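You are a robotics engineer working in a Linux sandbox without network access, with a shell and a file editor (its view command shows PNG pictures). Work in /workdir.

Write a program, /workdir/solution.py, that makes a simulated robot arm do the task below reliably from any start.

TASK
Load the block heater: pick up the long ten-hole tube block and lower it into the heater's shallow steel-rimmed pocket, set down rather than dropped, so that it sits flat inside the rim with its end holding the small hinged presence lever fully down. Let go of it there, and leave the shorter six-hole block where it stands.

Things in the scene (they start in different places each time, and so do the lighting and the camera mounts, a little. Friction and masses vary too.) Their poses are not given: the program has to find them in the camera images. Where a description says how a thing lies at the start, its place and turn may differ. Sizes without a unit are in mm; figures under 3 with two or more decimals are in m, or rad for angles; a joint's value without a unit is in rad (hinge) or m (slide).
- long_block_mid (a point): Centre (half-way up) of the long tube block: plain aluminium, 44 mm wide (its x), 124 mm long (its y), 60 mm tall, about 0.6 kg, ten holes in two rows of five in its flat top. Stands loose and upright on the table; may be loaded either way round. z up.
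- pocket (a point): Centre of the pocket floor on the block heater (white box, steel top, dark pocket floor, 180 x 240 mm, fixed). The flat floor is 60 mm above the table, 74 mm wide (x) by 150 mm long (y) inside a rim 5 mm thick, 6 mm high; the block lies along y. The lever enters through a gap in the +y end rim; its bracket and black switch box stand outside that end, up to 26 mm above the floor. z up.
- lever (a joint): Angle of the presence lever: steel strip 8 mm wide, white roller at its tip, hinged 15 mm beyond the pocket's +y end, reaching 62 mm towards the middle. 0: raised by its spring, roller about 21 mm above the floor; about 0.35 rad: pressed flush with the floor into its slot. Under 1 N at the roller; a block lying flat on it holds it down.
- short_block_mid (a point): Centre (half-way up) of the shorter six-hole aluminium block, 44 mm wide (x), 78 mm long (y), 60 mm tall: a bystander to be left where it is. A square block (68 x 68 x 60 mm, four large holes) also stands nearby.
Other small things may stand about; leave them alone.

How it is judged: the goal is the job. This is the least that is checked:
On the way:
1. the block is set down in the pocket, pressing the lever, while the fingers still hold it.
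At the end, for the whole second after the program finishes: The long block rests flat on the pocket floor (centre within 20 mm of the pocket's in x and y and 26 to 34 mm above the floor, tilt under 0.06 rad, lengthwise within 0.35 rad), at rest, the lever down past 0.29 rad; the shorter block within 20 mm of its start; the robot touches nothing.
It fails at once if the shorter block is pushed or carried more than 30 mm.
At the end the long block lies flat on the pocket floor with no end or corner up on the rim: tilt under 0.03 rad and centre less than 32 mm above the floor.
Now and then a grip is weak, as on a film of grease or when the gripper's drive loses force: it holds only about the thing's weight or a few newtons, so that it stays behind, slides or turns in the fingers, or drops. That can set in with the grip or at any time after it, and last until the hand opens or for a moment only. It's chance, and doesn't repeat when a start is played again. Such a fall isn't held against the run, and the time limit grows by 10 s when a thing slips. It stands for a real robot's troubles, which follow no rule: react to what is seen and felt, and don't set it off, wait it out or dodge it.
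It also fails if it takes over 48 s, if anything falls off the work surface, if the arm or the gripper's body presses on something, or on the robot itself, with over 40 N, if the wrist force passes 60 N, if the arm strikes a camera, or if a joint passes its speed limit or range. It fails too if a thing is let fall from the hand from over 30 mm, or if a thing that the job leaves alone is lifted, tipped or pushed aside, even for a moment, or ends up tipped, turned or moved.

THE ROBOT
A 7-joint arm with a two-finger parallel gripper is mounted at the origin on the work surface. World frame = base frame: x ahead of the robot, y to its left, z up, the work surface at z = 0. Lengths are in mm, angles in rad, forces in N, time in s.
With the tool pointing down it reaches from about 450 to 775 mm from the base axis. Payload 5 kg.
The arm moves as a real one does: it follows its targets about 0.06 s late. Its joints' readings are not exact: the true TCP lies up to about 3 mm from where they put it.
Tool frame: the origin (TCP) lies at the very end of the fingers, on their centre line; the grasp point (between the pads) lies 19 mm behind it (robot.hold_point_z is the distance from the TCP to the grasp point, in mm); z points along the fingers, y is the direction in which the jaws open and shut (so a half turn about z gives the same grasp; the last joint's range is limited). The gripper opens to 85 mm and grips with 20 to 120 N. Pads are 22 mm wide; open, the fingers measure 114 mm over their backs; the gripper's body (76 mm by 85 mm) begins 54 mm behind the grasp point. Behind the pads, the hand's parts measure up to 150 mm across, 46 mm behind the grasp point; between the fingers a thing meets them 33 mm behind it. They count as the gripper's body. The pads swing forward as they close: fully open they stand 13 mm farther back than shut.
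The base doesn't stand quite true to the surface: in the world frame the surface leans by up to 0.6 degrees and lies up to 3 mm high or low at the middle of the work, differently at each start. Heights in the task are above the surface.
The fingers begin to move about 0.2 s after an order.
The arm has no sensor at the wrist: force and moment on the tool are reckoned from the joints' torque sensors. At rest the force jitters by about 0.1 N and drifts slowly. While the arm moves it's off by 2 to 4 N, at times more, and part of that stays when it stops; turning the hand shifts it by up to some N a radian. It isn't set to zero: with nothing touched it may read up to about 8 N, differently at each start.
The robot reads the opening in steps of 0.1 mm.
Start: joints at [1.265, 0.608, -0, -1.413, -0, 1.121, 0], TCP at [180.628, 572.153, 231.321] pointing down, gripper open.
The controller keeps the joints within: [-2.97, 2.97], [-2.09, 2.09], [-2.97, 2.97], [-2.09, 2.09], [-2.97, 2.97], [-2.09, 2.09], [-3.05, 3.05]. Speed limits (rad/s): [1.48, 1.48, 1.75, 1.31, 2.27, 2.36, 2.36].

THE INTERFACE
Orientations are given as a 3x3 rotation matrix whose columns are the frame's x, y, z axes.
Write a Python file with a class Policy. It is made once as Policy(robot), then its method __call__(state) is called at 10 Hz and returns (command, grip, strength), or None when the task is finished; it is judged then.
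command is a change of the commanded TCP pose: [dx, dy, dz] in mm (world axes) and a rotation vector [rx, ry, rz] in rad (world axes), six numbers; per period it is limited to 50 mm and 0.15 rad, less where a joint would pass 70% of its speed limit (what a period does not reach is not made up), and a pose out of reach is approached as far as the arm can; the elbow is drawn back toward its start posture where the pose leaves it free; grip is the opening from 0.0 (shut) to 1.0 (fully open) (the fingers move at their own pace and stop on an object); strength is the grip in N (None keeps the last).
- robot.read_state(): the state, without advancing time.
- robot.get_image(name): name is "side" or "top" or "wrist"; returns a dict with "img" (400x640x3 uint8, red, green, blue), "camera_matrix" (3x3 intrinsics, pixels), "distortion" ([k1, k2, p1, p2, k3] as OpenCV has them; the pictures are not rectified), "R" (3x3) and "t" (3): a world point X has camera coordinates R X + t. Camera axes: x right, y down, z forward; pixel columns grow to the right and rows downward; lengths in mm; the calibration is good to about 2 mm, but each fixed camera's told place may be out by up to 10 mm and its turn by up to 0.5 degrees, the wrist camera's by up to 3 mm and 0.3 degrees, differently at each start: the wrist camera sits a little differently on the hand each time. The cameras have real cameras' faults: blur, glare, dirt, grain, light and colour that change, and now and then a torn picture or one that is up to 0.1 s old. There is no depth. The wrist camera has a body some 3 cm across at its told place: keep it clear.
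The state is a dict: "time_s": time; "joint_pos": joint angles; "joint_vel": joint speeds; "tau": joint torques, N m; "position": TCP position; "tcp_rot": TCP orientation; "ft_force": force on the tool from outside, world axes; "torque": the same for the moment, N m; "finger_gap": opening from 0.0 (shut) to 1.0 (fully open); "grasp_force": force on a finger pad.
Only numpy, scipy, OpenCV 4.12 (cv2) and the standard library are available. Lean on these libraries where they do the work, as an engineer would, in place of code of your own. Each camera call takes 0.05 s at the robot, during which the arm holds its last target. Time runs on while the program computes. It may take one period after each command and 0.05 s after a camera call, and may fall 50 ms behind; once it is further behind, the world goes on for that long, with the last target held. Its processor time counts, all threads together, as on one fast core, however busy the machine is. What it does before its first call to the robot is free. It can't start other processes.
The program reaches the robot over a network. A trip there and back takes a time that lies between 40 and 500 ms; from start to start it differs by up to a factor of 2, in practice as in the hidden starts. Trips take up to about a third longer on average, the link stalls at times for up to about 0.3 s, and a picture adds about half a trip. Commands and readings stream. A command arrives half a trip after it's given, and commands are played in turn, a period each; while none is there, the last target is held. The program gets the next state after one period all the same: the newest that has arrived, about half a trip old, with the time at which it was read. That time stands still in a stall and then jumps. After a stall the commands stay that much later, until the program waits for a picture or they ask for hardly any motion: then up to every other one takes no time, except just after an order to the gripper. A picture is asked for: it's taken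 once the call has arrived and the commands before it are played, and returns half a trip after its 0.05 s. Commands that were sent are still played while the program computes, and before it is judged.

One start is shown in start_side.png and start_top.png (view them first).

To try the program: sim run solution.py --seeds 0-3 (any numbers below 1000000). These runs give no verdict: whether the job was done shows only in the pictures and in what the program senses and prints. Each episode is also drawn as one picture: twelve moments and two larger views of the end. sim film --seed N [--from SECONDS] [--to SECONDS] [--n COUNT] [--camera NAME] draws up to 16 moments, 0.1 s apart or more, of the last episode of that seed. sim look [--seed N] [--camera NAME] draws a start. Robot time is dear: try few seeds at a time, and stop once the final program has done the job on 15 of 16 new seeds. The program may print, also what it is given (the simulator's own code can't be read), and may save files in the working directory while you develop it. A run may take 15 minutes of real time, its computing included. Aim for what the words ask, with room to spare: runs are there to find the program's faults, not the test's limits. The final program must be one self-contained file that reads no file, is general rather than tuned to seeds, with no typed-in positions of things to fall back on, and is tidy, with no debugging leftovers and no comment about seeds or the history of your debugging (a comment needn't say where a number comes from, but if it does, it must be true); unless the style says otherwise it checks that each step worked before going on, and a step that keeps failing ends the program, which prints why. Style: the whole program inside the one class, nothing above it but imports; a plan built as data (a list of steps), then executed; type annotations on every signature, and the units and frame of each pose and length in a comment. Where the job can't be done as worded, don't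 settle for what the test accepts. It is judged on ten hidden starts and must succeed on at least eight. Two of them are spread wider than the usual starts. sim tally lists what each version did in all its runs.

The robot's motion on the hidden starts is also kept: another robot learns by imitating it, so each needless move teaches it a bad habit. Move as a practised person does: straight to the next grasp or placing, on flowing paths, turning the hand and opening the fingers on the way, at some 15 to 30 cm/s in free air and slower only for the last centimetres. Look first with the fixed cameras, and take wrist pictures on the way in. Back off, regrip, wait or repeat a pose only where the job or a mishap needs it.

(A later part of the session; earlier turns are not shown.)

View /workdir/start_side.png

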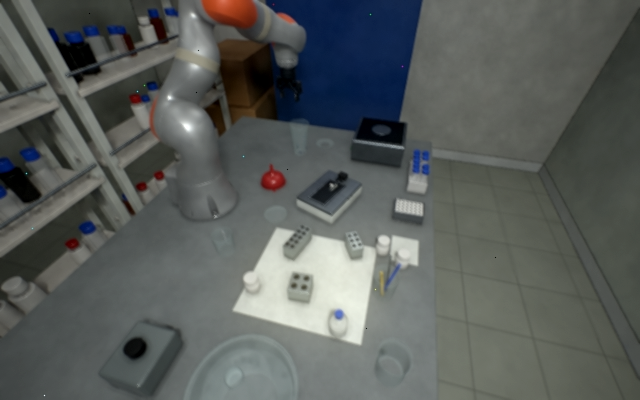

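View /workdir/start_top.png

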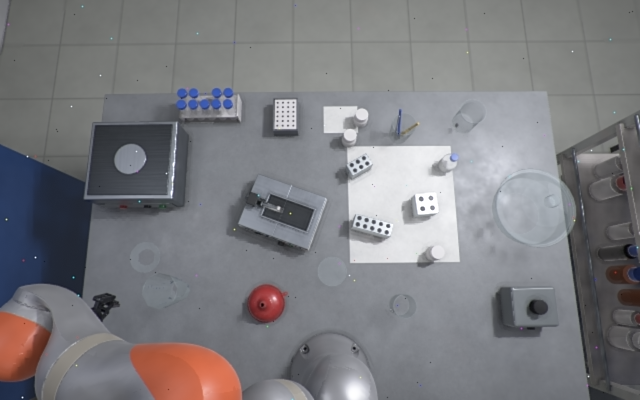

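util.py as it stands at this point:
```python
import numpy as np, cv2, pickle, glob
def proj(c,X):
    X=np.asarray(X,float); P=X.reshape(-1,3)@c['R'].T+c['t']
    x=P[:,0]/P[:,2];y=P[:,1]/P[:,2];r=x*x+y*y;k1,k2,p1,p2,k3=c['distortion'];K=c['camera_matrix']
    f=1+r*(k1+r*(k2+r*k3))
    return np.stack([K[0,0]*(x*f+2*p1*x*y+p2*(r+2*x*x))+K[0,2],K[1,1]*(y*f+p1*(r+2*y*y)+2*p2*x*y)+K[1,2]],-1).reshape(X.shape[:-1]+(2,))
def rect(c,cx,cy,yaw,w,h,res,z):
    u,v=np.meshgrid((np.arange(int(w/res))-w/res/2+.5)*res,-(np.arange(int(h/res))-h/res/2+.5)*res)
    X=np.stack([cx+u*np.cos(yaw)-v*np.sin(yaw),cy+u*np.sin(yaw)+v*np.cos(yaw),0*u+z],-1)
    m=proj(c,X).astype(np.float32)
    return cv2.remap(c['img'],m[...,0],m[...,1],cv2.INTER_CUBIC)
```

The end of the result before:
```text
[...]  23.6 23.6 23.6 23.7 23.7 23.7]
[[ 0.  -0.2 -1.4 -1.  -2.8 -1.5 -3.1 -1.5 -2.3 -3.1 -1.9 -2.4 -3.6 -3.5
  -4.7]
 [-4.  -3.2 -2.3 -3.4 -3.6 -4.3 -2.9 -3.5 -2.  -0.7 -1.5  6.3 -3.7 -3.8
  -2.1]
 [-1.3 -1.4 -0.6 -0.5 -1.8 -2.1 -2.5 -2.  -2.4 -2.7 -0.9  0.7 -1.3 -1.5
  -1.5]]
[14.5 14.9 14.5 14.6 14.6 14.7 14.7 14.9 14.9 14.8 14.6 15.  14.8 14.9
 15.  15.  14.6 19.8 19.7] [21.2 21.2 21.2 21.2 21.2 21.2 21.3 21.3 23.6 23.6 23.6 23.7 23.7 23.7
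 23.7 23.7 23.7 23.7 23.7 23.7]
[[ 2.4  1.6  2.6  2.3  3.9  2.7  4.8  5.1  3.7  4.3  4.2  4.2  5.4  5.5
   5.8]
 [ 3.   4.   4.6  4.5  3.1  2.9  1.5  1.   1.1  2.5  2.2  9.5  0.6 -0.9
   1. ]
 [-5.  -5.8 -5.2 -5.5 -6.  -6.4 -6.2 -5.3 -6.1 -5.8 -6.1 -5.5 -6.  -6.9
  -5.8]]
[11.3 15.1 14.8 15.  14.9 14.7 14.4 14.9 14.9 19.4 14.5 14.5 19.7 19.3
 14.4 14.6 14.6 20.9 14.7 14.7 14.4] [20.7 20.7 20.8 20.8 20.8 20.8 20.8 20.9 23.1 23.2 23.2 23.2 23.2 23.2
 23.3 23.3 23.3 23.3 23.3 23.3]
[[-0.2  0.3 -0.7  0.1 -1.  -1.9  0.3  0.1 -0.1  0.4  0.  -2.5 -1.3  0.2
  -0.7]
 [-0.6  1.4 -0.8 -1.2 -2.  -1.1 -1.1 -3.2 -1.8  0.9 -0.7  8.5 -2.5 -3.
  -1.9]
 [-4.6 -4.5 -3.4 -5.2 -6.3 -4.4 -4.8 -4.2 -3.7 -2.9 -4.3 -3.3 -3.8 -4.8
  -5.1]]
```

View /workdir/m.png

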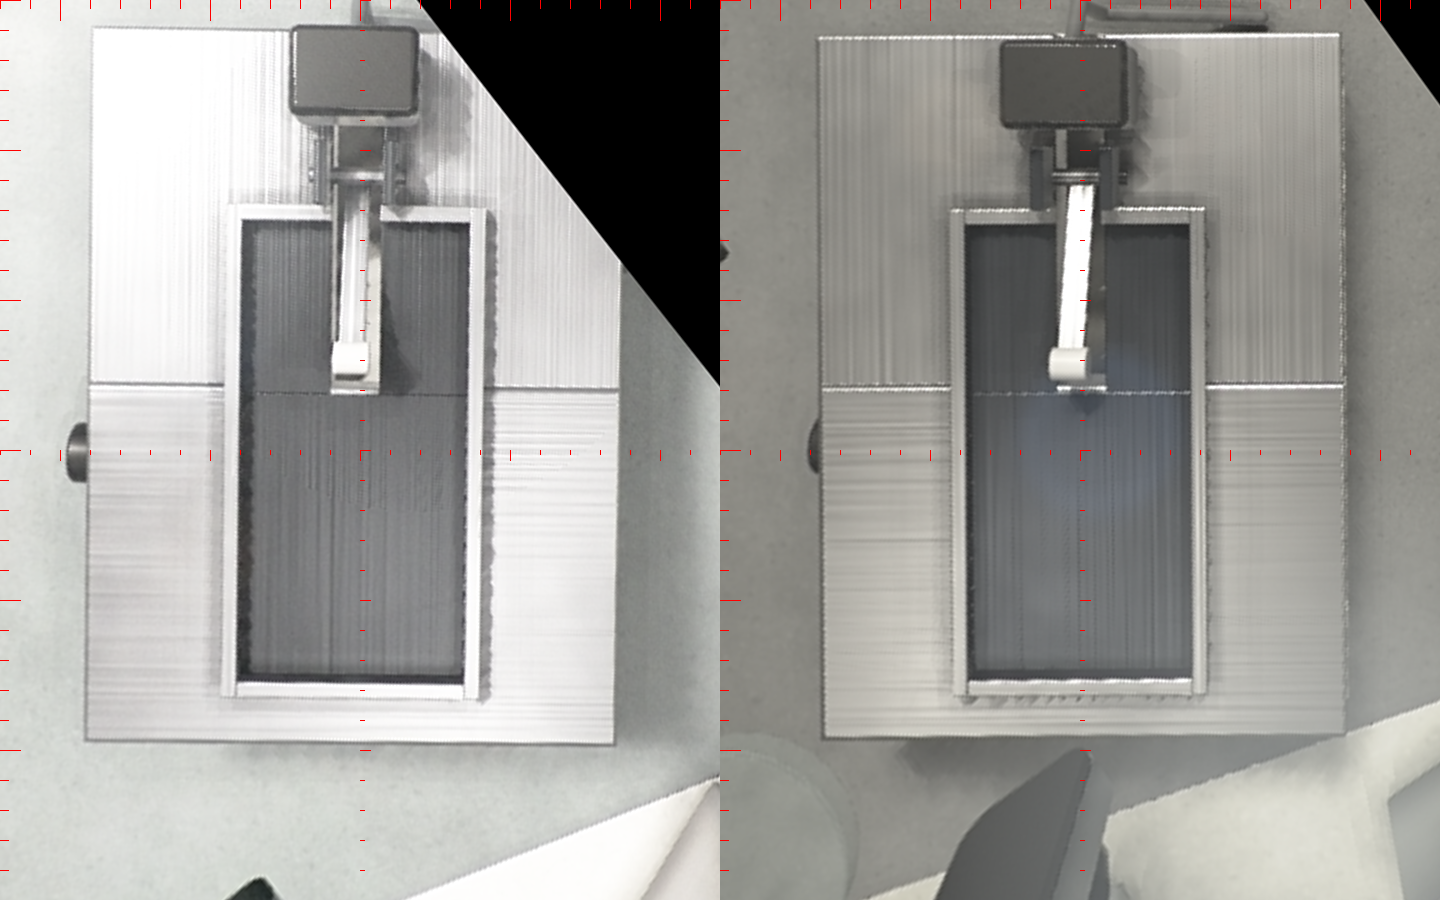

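```bash
cd /workdir; cat > solution.py <<'E'
import itertools
from typing import Any, Callable, Generator, NamedTuple, Optional

import cv2
import numpy as np
from scipy.interpolate import BSpline
from scipy.optimize import least_squares
from scipy.spatial.transform import Rotation


class Policy:
    """Loads the long ten-hole block into the block heater's pocket.

    Lengths are in mm, angles in rad, forces in N, times in s. Frames:
      world   the robot's base, z up.
      tool    origin at the TCP, z along the fingers, y along the jaws' travel.
      block   origin at the centre of the long block's top, x along it, z up.
      pocket  origin at the centre of the pocket floor, x towards the lever, z up.
    A pose is [x, y, z, yaw, tilt about x, tilt about y] in the world frame. For the hand
    it is the TCP's place, the heading of tool x, and the tilt away from pointing down.
    """

    Command = tuple[np.ndarray, float, float]  # world twist (mm, rad), opening 0..1, grip (N)
    Motion = Generator[Command, None, None]

    class Step(NamedTuple):
        name: str
        action: Callable[[], Any]  # a Motion, or a plain call for a step that only looks
        on_failure: str            # name of the step to go on from

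    class StepFailed(Exception):
        """A step's check did not hold; the message says why."""

    # The long block (mm, block frame).
    BLOCK_LENGTH, BLOCK_WIDTH, BLOCK_HEIGHT = 124.0, 44.0, 60.0
    HOLE_DIAMETER = 15.0
    HOLES = np.array([(23.6 * i, 10.5 * j, 0.0) for i in range(-2, 3) for j in (-1, 1)])

    # The heater (mm). Edges are (x0, y0, x1, y1, z) in the pocket frame.
    FLOOR_HEIGHT = 60.0                   # above the table
    POCKET_HALF = np.array([75.0, 37.0])  # inside the rim, pocket frame
    SWITCH_BOX = (104.0, -18.0, 130.0, 18.0)  # x0, y0, x1, y1, pocket frame
    HEATER_EDGES = (
        [(-75, s * 37, 75, s * 37, 6) for s in (-1, 1)]           # rim, inside
        + [(-80, s * 42, 80, s * 42, 6) for s in (-1, 1)]         # rim, outside
        + [(x, -37, x, 37, 6) for x in (-75, -80)]                # rim, closed end
        + [(x, s * 12, x, s * 37, 6) for x in (75, 80) for s in (-1, 1)]  # rim, lever end
        + [(-96, s * 88, 140, s * 88, 0) for s in (-1, 1)]        # steel top, sides
        + [(x, -88, x, 88, 0) for x in (-96, 140)]                # steel top, ends
        + [(21, s * 46, 21, s * 88, 0) for s in (-1, 1)])         # seam in the steel top

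    # The hand.
    DOWN = np.diag([1.0, -1.0, -1.0])  # tool axes in the world at zero yaw and tilt
    STROKE = 85.0          # mm between the open pads
    READY_GAP = 68.0       # mm between the pads while they pass the block
    GRIP = 50.0            # N
    GRASP_DEPTH = 42.0     # mm from the block's top down to the TCP
    WRIST_RANGE = 2.7      # rad of hand yaw either side of the arm's heading
    REACH = (400.0, 800.0)  # mm from the base axis within which things are looked for

    # Heights (mm, along world z).
    LOOK_ABOVE_BLOCK = 55.0    # TCP over the block's top for the wrist picture
    CARRY_ABOVE_FLOOR = 50.0   # block's underside over the pocket floor while carried
    LOOK_ABOVE_FLOOR = 36.0    # the same for the wrist picture of the pocket
    TOUCH_BAND = 8.0           # the floor is felt for this far either side of its expected height

    # Pace.
    PERIOD = 0.1           # s
    FREE_SPEED = 280.0     # mm/s
    NEAR_SPEED = 150.0     # mm/s beside things
    LOOK_SPEED = 35.0      # mm/s as a wrist picture is taken
    TOUCH_SPEED = 14.0     # mm/s while feeling for the floor
    ACCELERATION = 650.0   # mm/s^2
    TURN_RATE = 1.1        # rad/s

    TOUCH_FORCE = 7.0      # N of extra upward force: the block is standing
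    BUMP_FORCE = 22.0      # N of extra force: the hand has run into something
    MAX_FAILURES = 3       # of any one step
    TOP_MAP = (560.0, 0.0, 800.0, 1280.0)  # centre x, y and size x, y of the area searched (world)

    def __init__(self, robot: Any) -> None:
        cv2.setNumThreads(1)
        self.robot = robot
        self.state: dict = {}
        self.hand = np.zeros(6)      # commanded pose of the hand (world)
        self.gap = self.STROKE       # commanded opening, mm
        self.block = np.zeros(6)     # pose of the block frame (world)
        self.pocket = np.zeros(6)    # pose of the pocket frame (world)
        self.held = (np.zeros(3), self.DOWN)  # the block frame in the tool frame: origin (mm), axes
        self.holding = False
        self.surveyed = False        # the poses still carry the top camera's offset
        self.blobs = self.make_blob_detector()
        self.templates = self.make_heater_templates()
        self.plan = [
            self.Step("survey", self.survey, "survey"),
            self.Step("approach", self.approach, "back off"),
            self.Step("sight block", self.sight_block, "back off"),
            self.Step("grasp", self.grasp, "back off"),
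            self.Step("carry", self.carry, "back off"),
            self.Step("sight pocket", self.sight_pocket, "sight pocket"),
            self.Step("set down", self.set_down, "back off"),
            self.Step("let go", self.let_go, "let go"),
            self.Step("inspect", self.inspect, "back off"),
        ]
        self.running = self.execute()

    def __call__(self, state: dict) -> Optional[Command]:
        self.state = state
        return next(self.running, None)

    # ------------------------------------------------------------------ vision

    def make_blob_detector(self) -> cv2.SimpleBlobDetector:
        """Finds dark round holes in a brightness-normalised map (sizes in map pixels)."""
        p = cv2.SimpleBlobDetector_Params()
        p.minThreshold, p.maxThreshold, p.thresholdStep = 90, 220, 18
        p.minDistBetweenBlobs, p.minRepeatability = 4, 2
        p.minArea, p.maxArea = 28, 260
        p.filterByCircularity, p.minCircularity = True, 0.72
        p.minInertiaRatio, p.minConvexity = 0.35, 0.88
        return cv2.SimpleBlobDetector_create(p)

    def make_heater_templates(self) -> list[tuple[float, np.ndarray]]:
        """For each yaw, the heater from above at 4 mm a pixel about the pocket's centre.

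        Channels: the edges' doubled normal angle (cos, sin) and the black switch box."""
        templates = []
        half, fine = 44, 4  # pixels to the centre; drawn this much finer, which is 1 mm a pixel
        for yaw in np.arange(0.0, 2 * np.pi, np.pi / 36):
            turn = self.rotation([0, 0, 0, yaw, 0, 0])[:2, :2]
            drawn = np.zeros(((2 * half + 1) * fine,) * 2 + (3,), np.float32)
            middle = (len(drawn) - 1) / 2
            for x0, y0, x1, y1, _ in self.HEATER_EDGES:
                a, b = np.rint(np.array([[x0, y0], [x1, y1]]) @ turn.T + middle).astype(int)
                normal = yaw + (np.pi / 2 if y0 == y1 else 0.0)
                cv2.line(drawn, a, b, (np.cos(2 * normal), np.sin(2 * normal), 0.0), 3)
            x0, y0, x1, y1 = self.SWITCH_BOX
            box = np.array([[x0, y0], [x1, y0], [x1, y1], [x0, y1]]) @ turn.T + middle
            cv2.fillConvexPoly(drawn, np.rint(box).astype(np.int32), (0.0, 0.0, 1.0))
            templates.append((yaw, cv2.resize(drawn, (2 * half + 1,) * 2, interpolation=cv2.INTER_AREA)))
        return templates

    @staticmethod
    def rotation(pose: Any) -> np.ndarray:
        """The world axes of a frame at this pose."""
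        return (Rotation.from_rotvec([pose[4], pose[5], 0.0]) * Rotation.from_rotvec([0.0, 0.0, pose[3]])).as_matrix()

    def to_world(self, pose: np.ndarray, points: np.ndarray) -> np.ndarray:
        """Points (mm) of the frame at this pose, in the world frame."""
        return points @ self.rotation(pose).T + pose[:3]

    @staticmethod
    def project(view: dict, points: np.ndarray) -> np.ndarray:
        """Pixels of world points (mm, any shape ending in 3)."""
        pixels, _ = cv2.projectPoints(points.reshape(-1, 1, 3), cv2.Rodrigues(view["R"])[0], view["t"],
                                      view["camera_matrix"], view["distortion"])
        return pixels.reshape(points.shape[:-1] + (2,))

    @staticmethod
    def level_map(view: dict, area: tuple, z: float, step: float) -> tuple[np.ndarray, np.ndarray]:
        """The picture laid onto the level plane at height z, `step` mm a pixel, columns along x.

        area is centre x, y and size x, y (mm, world). Also returns pixel (0, 0)'s world x, y."""
        corner = np.array(area[:2]) - np.array(area[2:]) / 2
        rot = view["R"]
        to_camera = np.column_stack([step * rot[:, 0], step * rot[:, 1], rot @ [*corner, z] + view["t"]])
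        maps = cv2.initUndistortRectifyMap(view["camera_matrix"], view["distortion"], np.eye(3),
                                           np.linalg.inv(to_camera),
                                           (int(area[2] / step), int(area[3] / step)), cv2.CV_32FC1)
        grey = cv2.cvtColor(view["img"], cv2.COLOR_RGB2GRAY)
        return cv2.remap(grey, *maps, cv2.INTER_CUBIC, borderMode=cv2.BORDER_REPLICATE), corner

    def in_reach(self, x: np.ndarray, y: np.ndarray) -> np.ndarray:
        """Whether world points (mm) lie where the arm can work."""
        radius = np.hypot(x, y)
        return (radius > self.REACH[0]) & (radius < self.REACH[1])

    def find_holes(self, view: dict, area: tuple, z: float, step: float) -> tuple[np.ndarray, np.ndarray]:
        """Dark round holes on the level plane z: world x + iy (mm) and diameters (mm)."""
        grey, corner = self.level_map(view, area, z, step)
        grey = cv2.GaussianBlur(grey, (0, 0), 0.7)
        surround = cv2.morphologyEx(grey, cv2.MORPH_CLOSE, np.ones((int(24 / step) | 1,) * 2, np.uint8))
        blobs = self.blobs.detect(cv2.divide(grey, surround, scale=255))
        places = np.array([complex(*(corner + step * np.array(b.pt))) for b in blobs], complex)
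        return places, np.array([b.size * step for b in blobs])

    def find_block(self, view: dict, area: tuple, z: float, in_hand: bool = False,
                   z_known: bool = False) -> Optional[np.ndarray]:
        """The long block's pose (world), from its holes, given the rough height z (mm) of its top.

        In the hand only the holes at the camera's end are in view."""
        holes, sizes = self.find_holes(view, area, z, 1.4)
        keep = self.in_reach(holes.real, holes.imag) | in_hand
        holes, sizes = holes[keep], sizes[keep]
        if len(holes) < 4:
            return None

        # Every two holes that could be neighbours in a row give guesses at the whole grid.
        model = self.HOLES[:, 0] + 1j * self.HOLES[:, 1]
        scales = (holes[None] - holes[:, None]) / (model[2] - model[0])
        leeway = 0.1 if z_known else 0.33
        first, second = np.nonzero(abs(abs(scales) - 1) < leeway)
        if len(first) == 0:
            return None
        grids = (holes[first, None, None] + scales[first, second, None, None]
                 * (model[None] - model[:8, None])).reshape(-1, len(model))
        distance = abs(grids[:, :, None] - holes)
        camera = -view["R"].T @ view["t"]  # world
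        best, best_score = None, 0.0
        for k in np.argsort(np.minimum(distance.min(2), 7.0).sum(1))[:40]:
            match, hit = distance[k].argmin(1), distance[k].min(1) < 7.0
            for _ in range(2):  # an affine fit takes up the guess's error and the block's tilt
                basis = np.column_stack([self.HOLES[:, :2], np.ones(len(model))])
                grid = basis @ np.linalg.lstsq(basis[hit], holes[match[hit]], rcond=None)[0]
                away = abs(grid[:, None] - holes)
                match, hit = away.argmin(1), away.min(1) < 3.5
                if hit.sum() < 4:
                    break
            if len(set(match[hit])) < (4 if in_hand else 8):
                continue
            along, across = (grid[8] - grid[0]) / (model[8] - model[0]), (grid[1] - grid[0]) / (model[1] - model[0])
            if abs(across / along - 1) > 0.3 or np.median(sizes[match[hit]]) < 0.7 * self.HOLE_DIAMETER * abs(along):
                continue
            rows = hit.reshape(5, 2).any(1)
            near_end = 0 if abs(grid[0] - complex(*camera[:2])) < abs(grid[8] - complex(*camera[:2])) else -1
            if not (rows[near_end] if in_hand else rows[0] and rows[-1]):
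                continue
            score = hit.sum() - away.min(1)[hit].mean() / 3.5
            if score > best_score:
                best, best_score = (hit, holes[match[hit]], grid.mean(), np.angle(along)), score
        if best is None:
            return None

        hit, seen, centre, yaw = best
        pixels = self.project(view, np.column_stack([seen.real, seen.imag, np.full(len(seen), z)]))
        guess = np.array([centre.real, centre.imag, z, yaw, 0.0, 0.0])
        pull = np.array([0, 0, 10, 0, 100, 100] if z_known else [0, 0, 0.01, 0, 3, 3])  # pixels a mm or rad

        def misfit(pose: np.ndarray) -> np.ndarray:
            error = self.project(view, self.to_world(pose, self.HOLES[hit])) - pixels
            return np.concatenate([error.ravel(), pull * (pose - guess)])

        fit = least_squares(misfit, guess, method="lm", x_scale=[1, 1, 1, 0.01, 0.01, 0.01])
        self.dbg = (hit.sum(), np.sqrt(np.mean(fit.fun[:-6] ** 2)))
        return fit.x if np.sqrt(np.mean(fit.fun[:-6] ** 2)) < 1.2 else None

    def find_pocket(self, view: dict) -> Optional[np.ndarray]:
        """The pocket's pose (world), searched for over the whole work area in a fixed camera's view."""
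        margin = len(self.templates[0][1]) // 2
        grey, corner = self.level_map(view, self.TOP_MAP, self.FLOOR_HEIGHT + 3, 2.0)
        light = cv2.GaussianBlur(np.log(cv2.medianBlur(grey, 3).astype(np.float32) + 10), (0, 0), 0.8)
        gx, gy = cv2.Sobel(light, -1, 1, 0, scale=1 / 8), cv2.Sobel(light, -1, 0, 1, scale=1 / 8)
        power = gx ** 2 + gy ** 2
        power += max(6 * np.median(power), 0.008 ** 2)
        dark = np.clip((cv2.blur(light, (41, 41)) - light) / 0.35, -1, 1)
        field = cv2.resize(np.dstack([(gx ** 2 - gy ** 2) / power, 2 * gx * gy / power, dark]), None,
                           fx=0.5, fy=0.5, interpolation=cv2.INTER_AREA)
        rows, columns = np.mgrid[margin:field.shape[0] - margin, margin:field.shape[1] - margin]
        x, y = corner[0] + 1 + 4.0 * columns, corner[1] + 1 + 4.0 * rows
        allowed = self.in_reach(x, y).astype(np.uint8)
        guesses = []
        for yaw, template in self.templates:
            _, score, _, (column, row) = cv2.minMaxLoc(cv2.matchTemplate(field, template, cv2.TM_CCORR), allowed)
            guesses.append((score, x[row, column], y[row, column], yaw))
        self.dbg2 = sorted(guesses)[::-1]
        _, x, y, yaw = max(guesses)
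        pose, quality = self.fit_pocket(view, np.array([x, y, self.FLOOR_HEIGHT, yaw, 0, 0]), (0.0,))
        self.dbg3 = quality
        return pose if quality > 0.3 else None

    def fit_pocket(self, view: dict, guess: np.ndarray, lifts: tuple,
                   hidden: Optional[np.ndarray] = None) -> tuple[np.ndarray, float]:
        """Slides the heater's edges onto the picture's, whichever side of them is the brighter.

        guess is the pocket's pose (world), lifts the changes of height (mm) to try, hidden a mask
        of pixels to ignore. Returns the pose and the lesser of the two directions' agreement, 0..1."""
        grey = np.log(cv2.cvtColor(view["img"], cv2.COLOR_RGB2GRAY).astype(np.float32) + 10)
        if hidden is not None:
            grey[hidden > 0] = np.nan
        camera = (-view["R"].T @ view["t"] - guess[:3]) @ self.rotation(guess)  # pocket frame
        pixel = camera[2] / view["camera_matrix"][0, 0]  # mm
        offsets = np.arange(-24.0, 24.1, 1.0)  # mm across an edge
        shifts = np.arange(-12.0, 12.1, 0.5)   # mm of the pocket along its x or y
        changes = np.array(list(itertools.product(np.arange(-0.06, 0.061, 0.01), lifts)))  # rad, mm
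        scores = []
        for axis in (0, 1):  # the edges across this axis fix the pocket along it
            pieces = []      # short stretches of edge, five points each (pocket frame)
            for x0, y0, x1, y1, z in self.HEATER_EDGES:
                if (x0 == x1) == (axis == 0):
                    count = max(1, round(np.hypot(x1 - x0, y1 - y0) / 18))
                    pieces.extend(np.linspace([x0, y0, z], [x1, y1, z], 5 * count + 2)[1:-1].reshape(-1, 5, 3))
            pieces = np.array(pieces)
            points = pieces[:, :, None] + offsets[:, None] * np.eye(3)[axis]
            pixels = self.project(view, self.to_world(guess, points)).astype(np.float32)
            profile = cv2.remap(grey, pixels.reshape(-1, len(offsets), 2), None, cv2.INTER_LINEAR,
                                borderValue=np.nan).reshape(points.shape[:-1]).mean(1)
            slope = abs(np.gradient(profile, axis=1)) * max(pixel, 1.5)
            visible = np.isfinite(slope[:, len(offsets) // 2])
            if visible.sum() < 3:
                return guess, 0.0
            edge = np.nan_to_num(slope / (slope + 0.06))[visible]
            middle = pieces[visible].mean(1)
            by_turn = -middle[:, 1] if axis == 0 else middle[:, 0]
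            by_lift = (middle[:, axis] - camera[axis]) / camera[2]
            moved = (changes @ np.array([by_turn, by_lift]))[:, :, None] + shifts
            scores.append(np.array([np.interp(moved[:, i], offsets, edge[i]) for i in range(len(edge))]))
        totals = [score.sum(0) for score in scores]
        best = np.argmax(totals[0].max(1) + totals[1].max(1))
        pose = guess.copy()
        pose[:3] = self.to_world(guess, np.array([*(shifts[t[best].argmax()] for t in totals), changes[best, 1]]))
        pose[3] += changes[best, 0]
        return pose, min(t[best].max() / len(s) for t, s in zip(totals, scores))

    def execute(self) -> Motion:
        yield
    survey=approach=sight_block=grasp=carry=sight_pocket=set_down=let_go=inspect=None
E
for s in $(seq 100 159); do f=$(sim look --seed $s --camera top | sed 's/picture: //'); mv $f d/top_$s.png; done
cat > tv.py <<'E'
from util import *
import time,sys
from solution import Policy
np.set_printoptions(precision=2,suppress=True,linewidth=150)
P=Policy(None)
def draw(im,c,b,p):
    if b is not None:
        for q in proj(c,P.to_world(b,P.HOLES)): cv2.circle(im,np.rint(q).astype(int),1,(255,0,0),-1)
    if p is not None:
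        for x0,y0,x1,y1,z in P.HEATER_EDGES:
            a,b=np.rint(proj(c,P.to_world(p,np.array([[x0,y0,z],[x1,y1,z]],float)))).astype(int); cv2.line(im,a,b,(0,255,0),1)
    return im
if __name__=='__main__':
  for f in sorted(glob.glob('d/p1*')):
    o,l=pickle.load(open(f,'rb')); c=o[0][1]
    t=time.time(); b=P.find_block(c,P.TOP_MAP,60,z_known=True); t1=time.time(); p=P.find_pocket(c); print('top',b,P.dbg,p,P.dbg3,t1-t,time.time()-t1)
    for i in range(2,8):
        t=time.time();print('  ',*P.fit_pocket(o[i][1],p,(-6,-4,-2,0,2,4,6)),time.time()-t)
    for i in (7,8):
        t=time.time();print('  b',P.find_block(o[i][1],(*b[:2],240,240),60),P.dbg,time.time()-t)
  ims=[]
  for f in sorted(glob.glob('d/top_*')):
    c=dict(c,img=cv2.imread(f)[...,::-1].copy())
    P.dbg=None
    b=P.find_block(c,P.TOP_MAP,60,z_known=True); p=P.find_pocket(c)
    g=P.dbg2; other=next(x for x in g if np.hypot(x[1]-g[0][1],x[2]-g[0][2])>25 or abs(np.sin((x[3]-g[0][3])/2))>.2)
    print(f[6:9],b if b is None else b[[0,1,3]],np.array(P.dbg),p if p is None else p[[0,1,3]],round(P.dbg3,2),round(g[0][0]),round(other[0]))
    ims.append(draw(c['img'].copy(),c,b,p)[110:290,190:500])
  cv2.imwrite('m.png',np.vstack([np.hstack(ims[i:i+6]) for i in range(0,60,6)])[...,::-1])
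E
python tv.py
```

View /workdir/m.png

```text
top [ 514.85 -121.94   60.      0.08    0.      0.  ] (np.int64(10), np.float64(0.09755326318036185)) [606.04 245.77  60.     1.92   0.     0.  ] 0.6168225223314582 0.030241012573242188 0.5661954879760742
   [609.72 238.59  66.     1.94   0.     0.  ] 0.5200271236697127 0.013231277465820312
   [611.04 236.42  56.     1.94   0.     0.  ] 0.7034362904865723 0.012742996215820312
   [610.23 237.19  56.     1.94   0.     0.  ] 0.7261214698315832 0.013253450393676758
   [609.89 238.13  58.     1.94   0.     0.  ] 0.6846216652388117 0.013119935989379883
   [609.89 238.13  58.     1.94   0.     0.  ] 0.6834479087049171 0.013168573379516602
   [607.8  233.64  64.     1.95   0.     0.  ] 0.7927158115882299 0.011431694030761719
  b [ 521.28 -133.75   59.98    0.09   -0.     -0.01] (np.int64(10), np.float64(0.1052287085856009)) 0.013094425201416016
  b [ 519.75 -132.83   59.43    0.09    0.      0.01] (np.int64(10), np.float64(0.05630089457423088)) 0.012670278549194336
top [ 598.95 -125.34   60.      0.64    0.      0.  ] (np.int64(10), np.float64(0.0489907031418854)) [560.02 115.76  60.     1.18   0.     0.  ] 0.4925526715910291 0.026885509490966797 0.5652477741241455
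   [550.51 111.01  60.     1.18   0.     0.  ] 0.6667970049381257 0.013282060623168945
   [548.93 111.12  60.     1.19   0.     0.  ] 0.660730681882991 0.011959552764892578
   [548.17 109.27  60.     1.19   0.     0.  ] 0.6130715397293979 0.011893272399902344
   [548.38 112.43  62.     1.19   0.     0.  ] 0.6799551422488872 0.011853694915771484
   [548.38 112.43  62.     1.19   0.     0.  ] 0.670269400164355 0.012110233306884766
   [550.51 111.01  60.     1.18   0.     0.  ] 0.6662016670833092 0.011864662170410156
  b [ 588.73 -127.68   60.04   -2.49    0.01   -0.03] (np.int64(10), np.float64(0.1509367992591708)) 0.013065814971923828
  b [ 587.05 -124.7    61.09   -2.48    0.01    0.01] (np.int64(10), np.float64(0.03816106729309522)) 0.012727975845336914
top [ 626.88 -105.7    60.      0.27    0.     -0.  ] (np.int64(10), np.float64(0.05336748091694923)) [508.53  89.17  60.     1.24   0.     0.  ] 0.6144529419864747 0.02723407745361328 0.5564191341400146
   [499.32  83.86  58.     1.24   0.     0.  ] 0.5520582095225317 0.0177614688873291
   [499.01  84.5   58.     1.24   0.     0.  ] 0.6283520726804701 0.015468358993530273
   [497.74  83.87  56.     1.25   0.     0.  ] 0.6865338593180674 0.015244007110595703
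   [497.74  83.87  56.     1.25   0.     0.  ] 0.7008808448207915 0.01597118377685547
   [497.74  83.87  56.     1.25   0.     0.  ] 0.7013408309957954 0.0178830623626709
   [496.33  85.94  56.     1.24   0.     0.  ] 0.5613635518494976 0.01733255386352539
  b [ 613.35 -108.28   56.02    0.28   -0.01   -0.04] (np.int64(10), np.float64(0.15017083004342474)) 0.013794660568237305
  b [ 612.18 -104.44   56.15   -2.86   -0.01    0.  ] (np.int64(9), np.float64(0.07767136116628208)) 0.01197957992553711
100 [539.91 -50.18   2.53] [10.   0.1] [594.55 220.49   1.11] 0.58 357 239
101 [ 422.37 -337.85   -0.67] [10.    0.27] [630.   158.5    1.53] 0.53 403 273
102 [ 549.16 -220.54    0.54] [10.    0.05] [531.65 295.81   1.33] 0.68 414 296
103 [485.24 -48.06  -0.15] [10.    0.18] [608.59 168.42   1.78] 0.56 397 286
104 [ 566.16 -177.2    -3.09] [10.    0.19] [559.02 236.61   1.16] 0.61 395 258
105 [ 458.69 -458.53    1.97] [10.    0.11] [490.38 171.72   1.43] 0.57 412 273
106 [ 599.2  -157.84    2.82] [10.    0.04] [573.  145.    1.4] 0.68 460 338
107 [ 483.77 -235.61   -2.72] [10.    0.12] [568.59 163.96   1.67] 0.67 408 271
108 [ 404.38 -189.3     2.29] [9.   0.13] [498.41 294.55   1.3 ] 0.57 432 287
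109 [450.87 -76.51  -2.5 ] [10.    0.14] [646.96 140.68   1.45] 0.58 397 257
110 [ 547.99 -135.83    1.36] [10.    0.11] [599.04 261.32   1.46] 0.68 437 289
111 [ 524.19 -425.74   -2.63] [10.    0.06] [483.  224.    1.6] 0.61 374 249
112 [600.56 -61.83   1.3 ] [10.    0.12] [591.45 221.32   1.03] 0.66 434 299
113 [ 343.73 -380.66   -0.3 ] [10.    0.05] [524.05 133.59   1.5 ] 0.55 404 294
114 [ 606.55 -297.85    1.36] [10.    0.24] [565.64  91.2    1.61] 0.57 408 315
115 [ 542.4  -461.43   -1.46] [10.    0.27] [499.35 141.72   1.74] 0.51 351 238
116 None None [515.58 110.31   1.85] 0.37 335 239
117 [ 505.71 -100.92    2.75] [10.    0.11] [501.58  81.41   1.39] 0.63 422 273
118 [ 532.74 -394.95   -0.83] [10.    0.21] [475.16 151.94   1.27] 0.54 364 272
119 [ 461.34 -270.94   -0.27] [10.    0.29] [586.5   95.65   1.19] 0.5 364 252
120 [ 674.83 -150.35   -2.99] [10.    0.09] [558.   68.    1.6] 0.66 351 242
121 [ 499.24 -274.62   -1.72] [10.    0.05] [630.   267.     1.57] 0.71 466 309
122 [ 578.39 -262.45   -2.8 ] [10.    0.04] [517.08 110.31   1.26] 0.7 450 337
123 [ 486.15 -223.01    0.01] [10.    0.06] [431.93  22.45   1.21] 0.58 398 255
124 [ 535.08 -297.27   -2.85] [10.    0.23] [506.54 232.63   1.68] 0.6 413 279
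125 [ 458.87 -250.63   -0.04] [10.    0.14] [568.96 115.42   1.24] 0.65 462 332
126 [ 629.7  -263.6    -2.91] [10.    0.08] [569.71 242.22   1.87] 0.58 416 280
127 [540.68 -85.62  -1.99] [10.    0.06] [512.39 181.35   1.84] 0.64 469 315
128 [495.6  -94.14   2.88] [10.    0.09] [640.68 198.07   1.39] 0.57 402 259
129 [ 530.66 -230.08    1.87] [10.    0.12] [531.42  53.09   1.8 ] 0.56 380 272
130 [ 574.55 -241.44   -1.24] [10.    0.08] [489.47 157.12   1.38] 0.68 461 315
131 [ 437.15 -142.92   -3.01] [10.    0.11] [498.57  88.82   1.17] 0.58 346 244
132 [ 619.46 -187.01    3.06] [10.    0.07] [463.07 268.48   1.8 ] 0.59 420 312
133 [ 494.32 -137.87    0.84] [10.    0.05] [550.51 167.78   1.41] 0.6 434 296
134 [ 460.03 -217.62    1.64] [10.    0.07] [637.24  64.03   1.7 ] 0.58 268 198
135 [ 514.25 -225.1     3.12] [10.    0.05] [438.56 199.31   1.88] 0.63 419 265
136 [ 707.64 -124.91   -1.43] [10.    0.22] [657.9  172.33   1.37] 0.45 348 249
137 [ 523.95 -284.32    1.39] [10.    0.05] [579.    17.5    1.59] 0.7 452 299
138 [589.64 -78.7    0.19] [10.    0.07] [575.06 133.03   1.85] 0.69 428 302
139 [ 524.2  -408.71    2.95] [10.    0.04] [483.69 224.85   1.1 ] 0.62 394 270
140 [ 412.93 -208.58   -1.54] [10.    0.07] [542.05 313.28   1.23] 0.55 425 323
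141 [ 325.96 -372.87    1.73] [10.    0.14] [501.  185.    1.1] 0.57 413 304
142 [ 484.7  -229.3     1.51] [10.    0.24] [581.22  66.1    1.84] 0.64 449 293
143 [ 564.92 -405.      1.53] [10.    0.27] [433.5  256.5    1.61] 0.63 392 279
144 [ 381.46 -397.24   -2.83] [10.    0.07] [608.15 195.19   1.15] 0.46 312 192
145 [ 561.13 -257.85    2.18] [10.    0.14] [473.17 145.47   1.2 ] 0.53 371 263
146 [ 385.33 -389.03   -2.77] [10.    0.11] [491.96 216.59   1.46] 0.66 476 346
147 None None [639.45 112.28   1.51] 0.71 443 291
148 [ 516.09 -422.56   -1.66] [10.    0.08] [542.5 250.    1.6] 0.69 389 251
149 [ 475.44 -289.43    1.44] [10.    0.06] [468.5  224.     1.62] 0.72 390 267
150 [ 450.09 -331.43    2.29] [10.    0.17] [467.22 328.3    1.32] 0.38 346 248
151 [ 666.73 -181.73    1.42] [10.    0.06] [433.5   90.     1.59] 0.67 439 312
152 [ 424.04 -300.48    2.21] [10.    0.08] [499.   115.     1.52] 0.69 441 284
153 [ 430.74 -367.5    -2.1 ] [10.    0.14] [522.39  69.75   1.74] 0.63 411 279
154 [ 457.07 -413.34    2.27] [10.    0.06] [594.58 200.96   1.28] 0.63 435 290
155 [ 628.14 -106.49   -1.69] [10.    0.17] [394.96 321.32   1.65] 0.62 433 284
156 [ 525.05 -282.57    0.04] [10.    0.03] [555.1  -23.08   1.15] 0.61 410 275
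157 [521.28 -97.73  -1.23] [10.    0.08] [478.35 122.19   1.35] 0.56 386 289
158 [ 449.95 -223.88   -2.54] [9.   0.13] [559.86 183.24   1.51] 0.63 428 328
159 [ 482.8  -203.18    0.9 ] [10.    0.08] [533.3  116.36   1.21] 0.55 416 284
```

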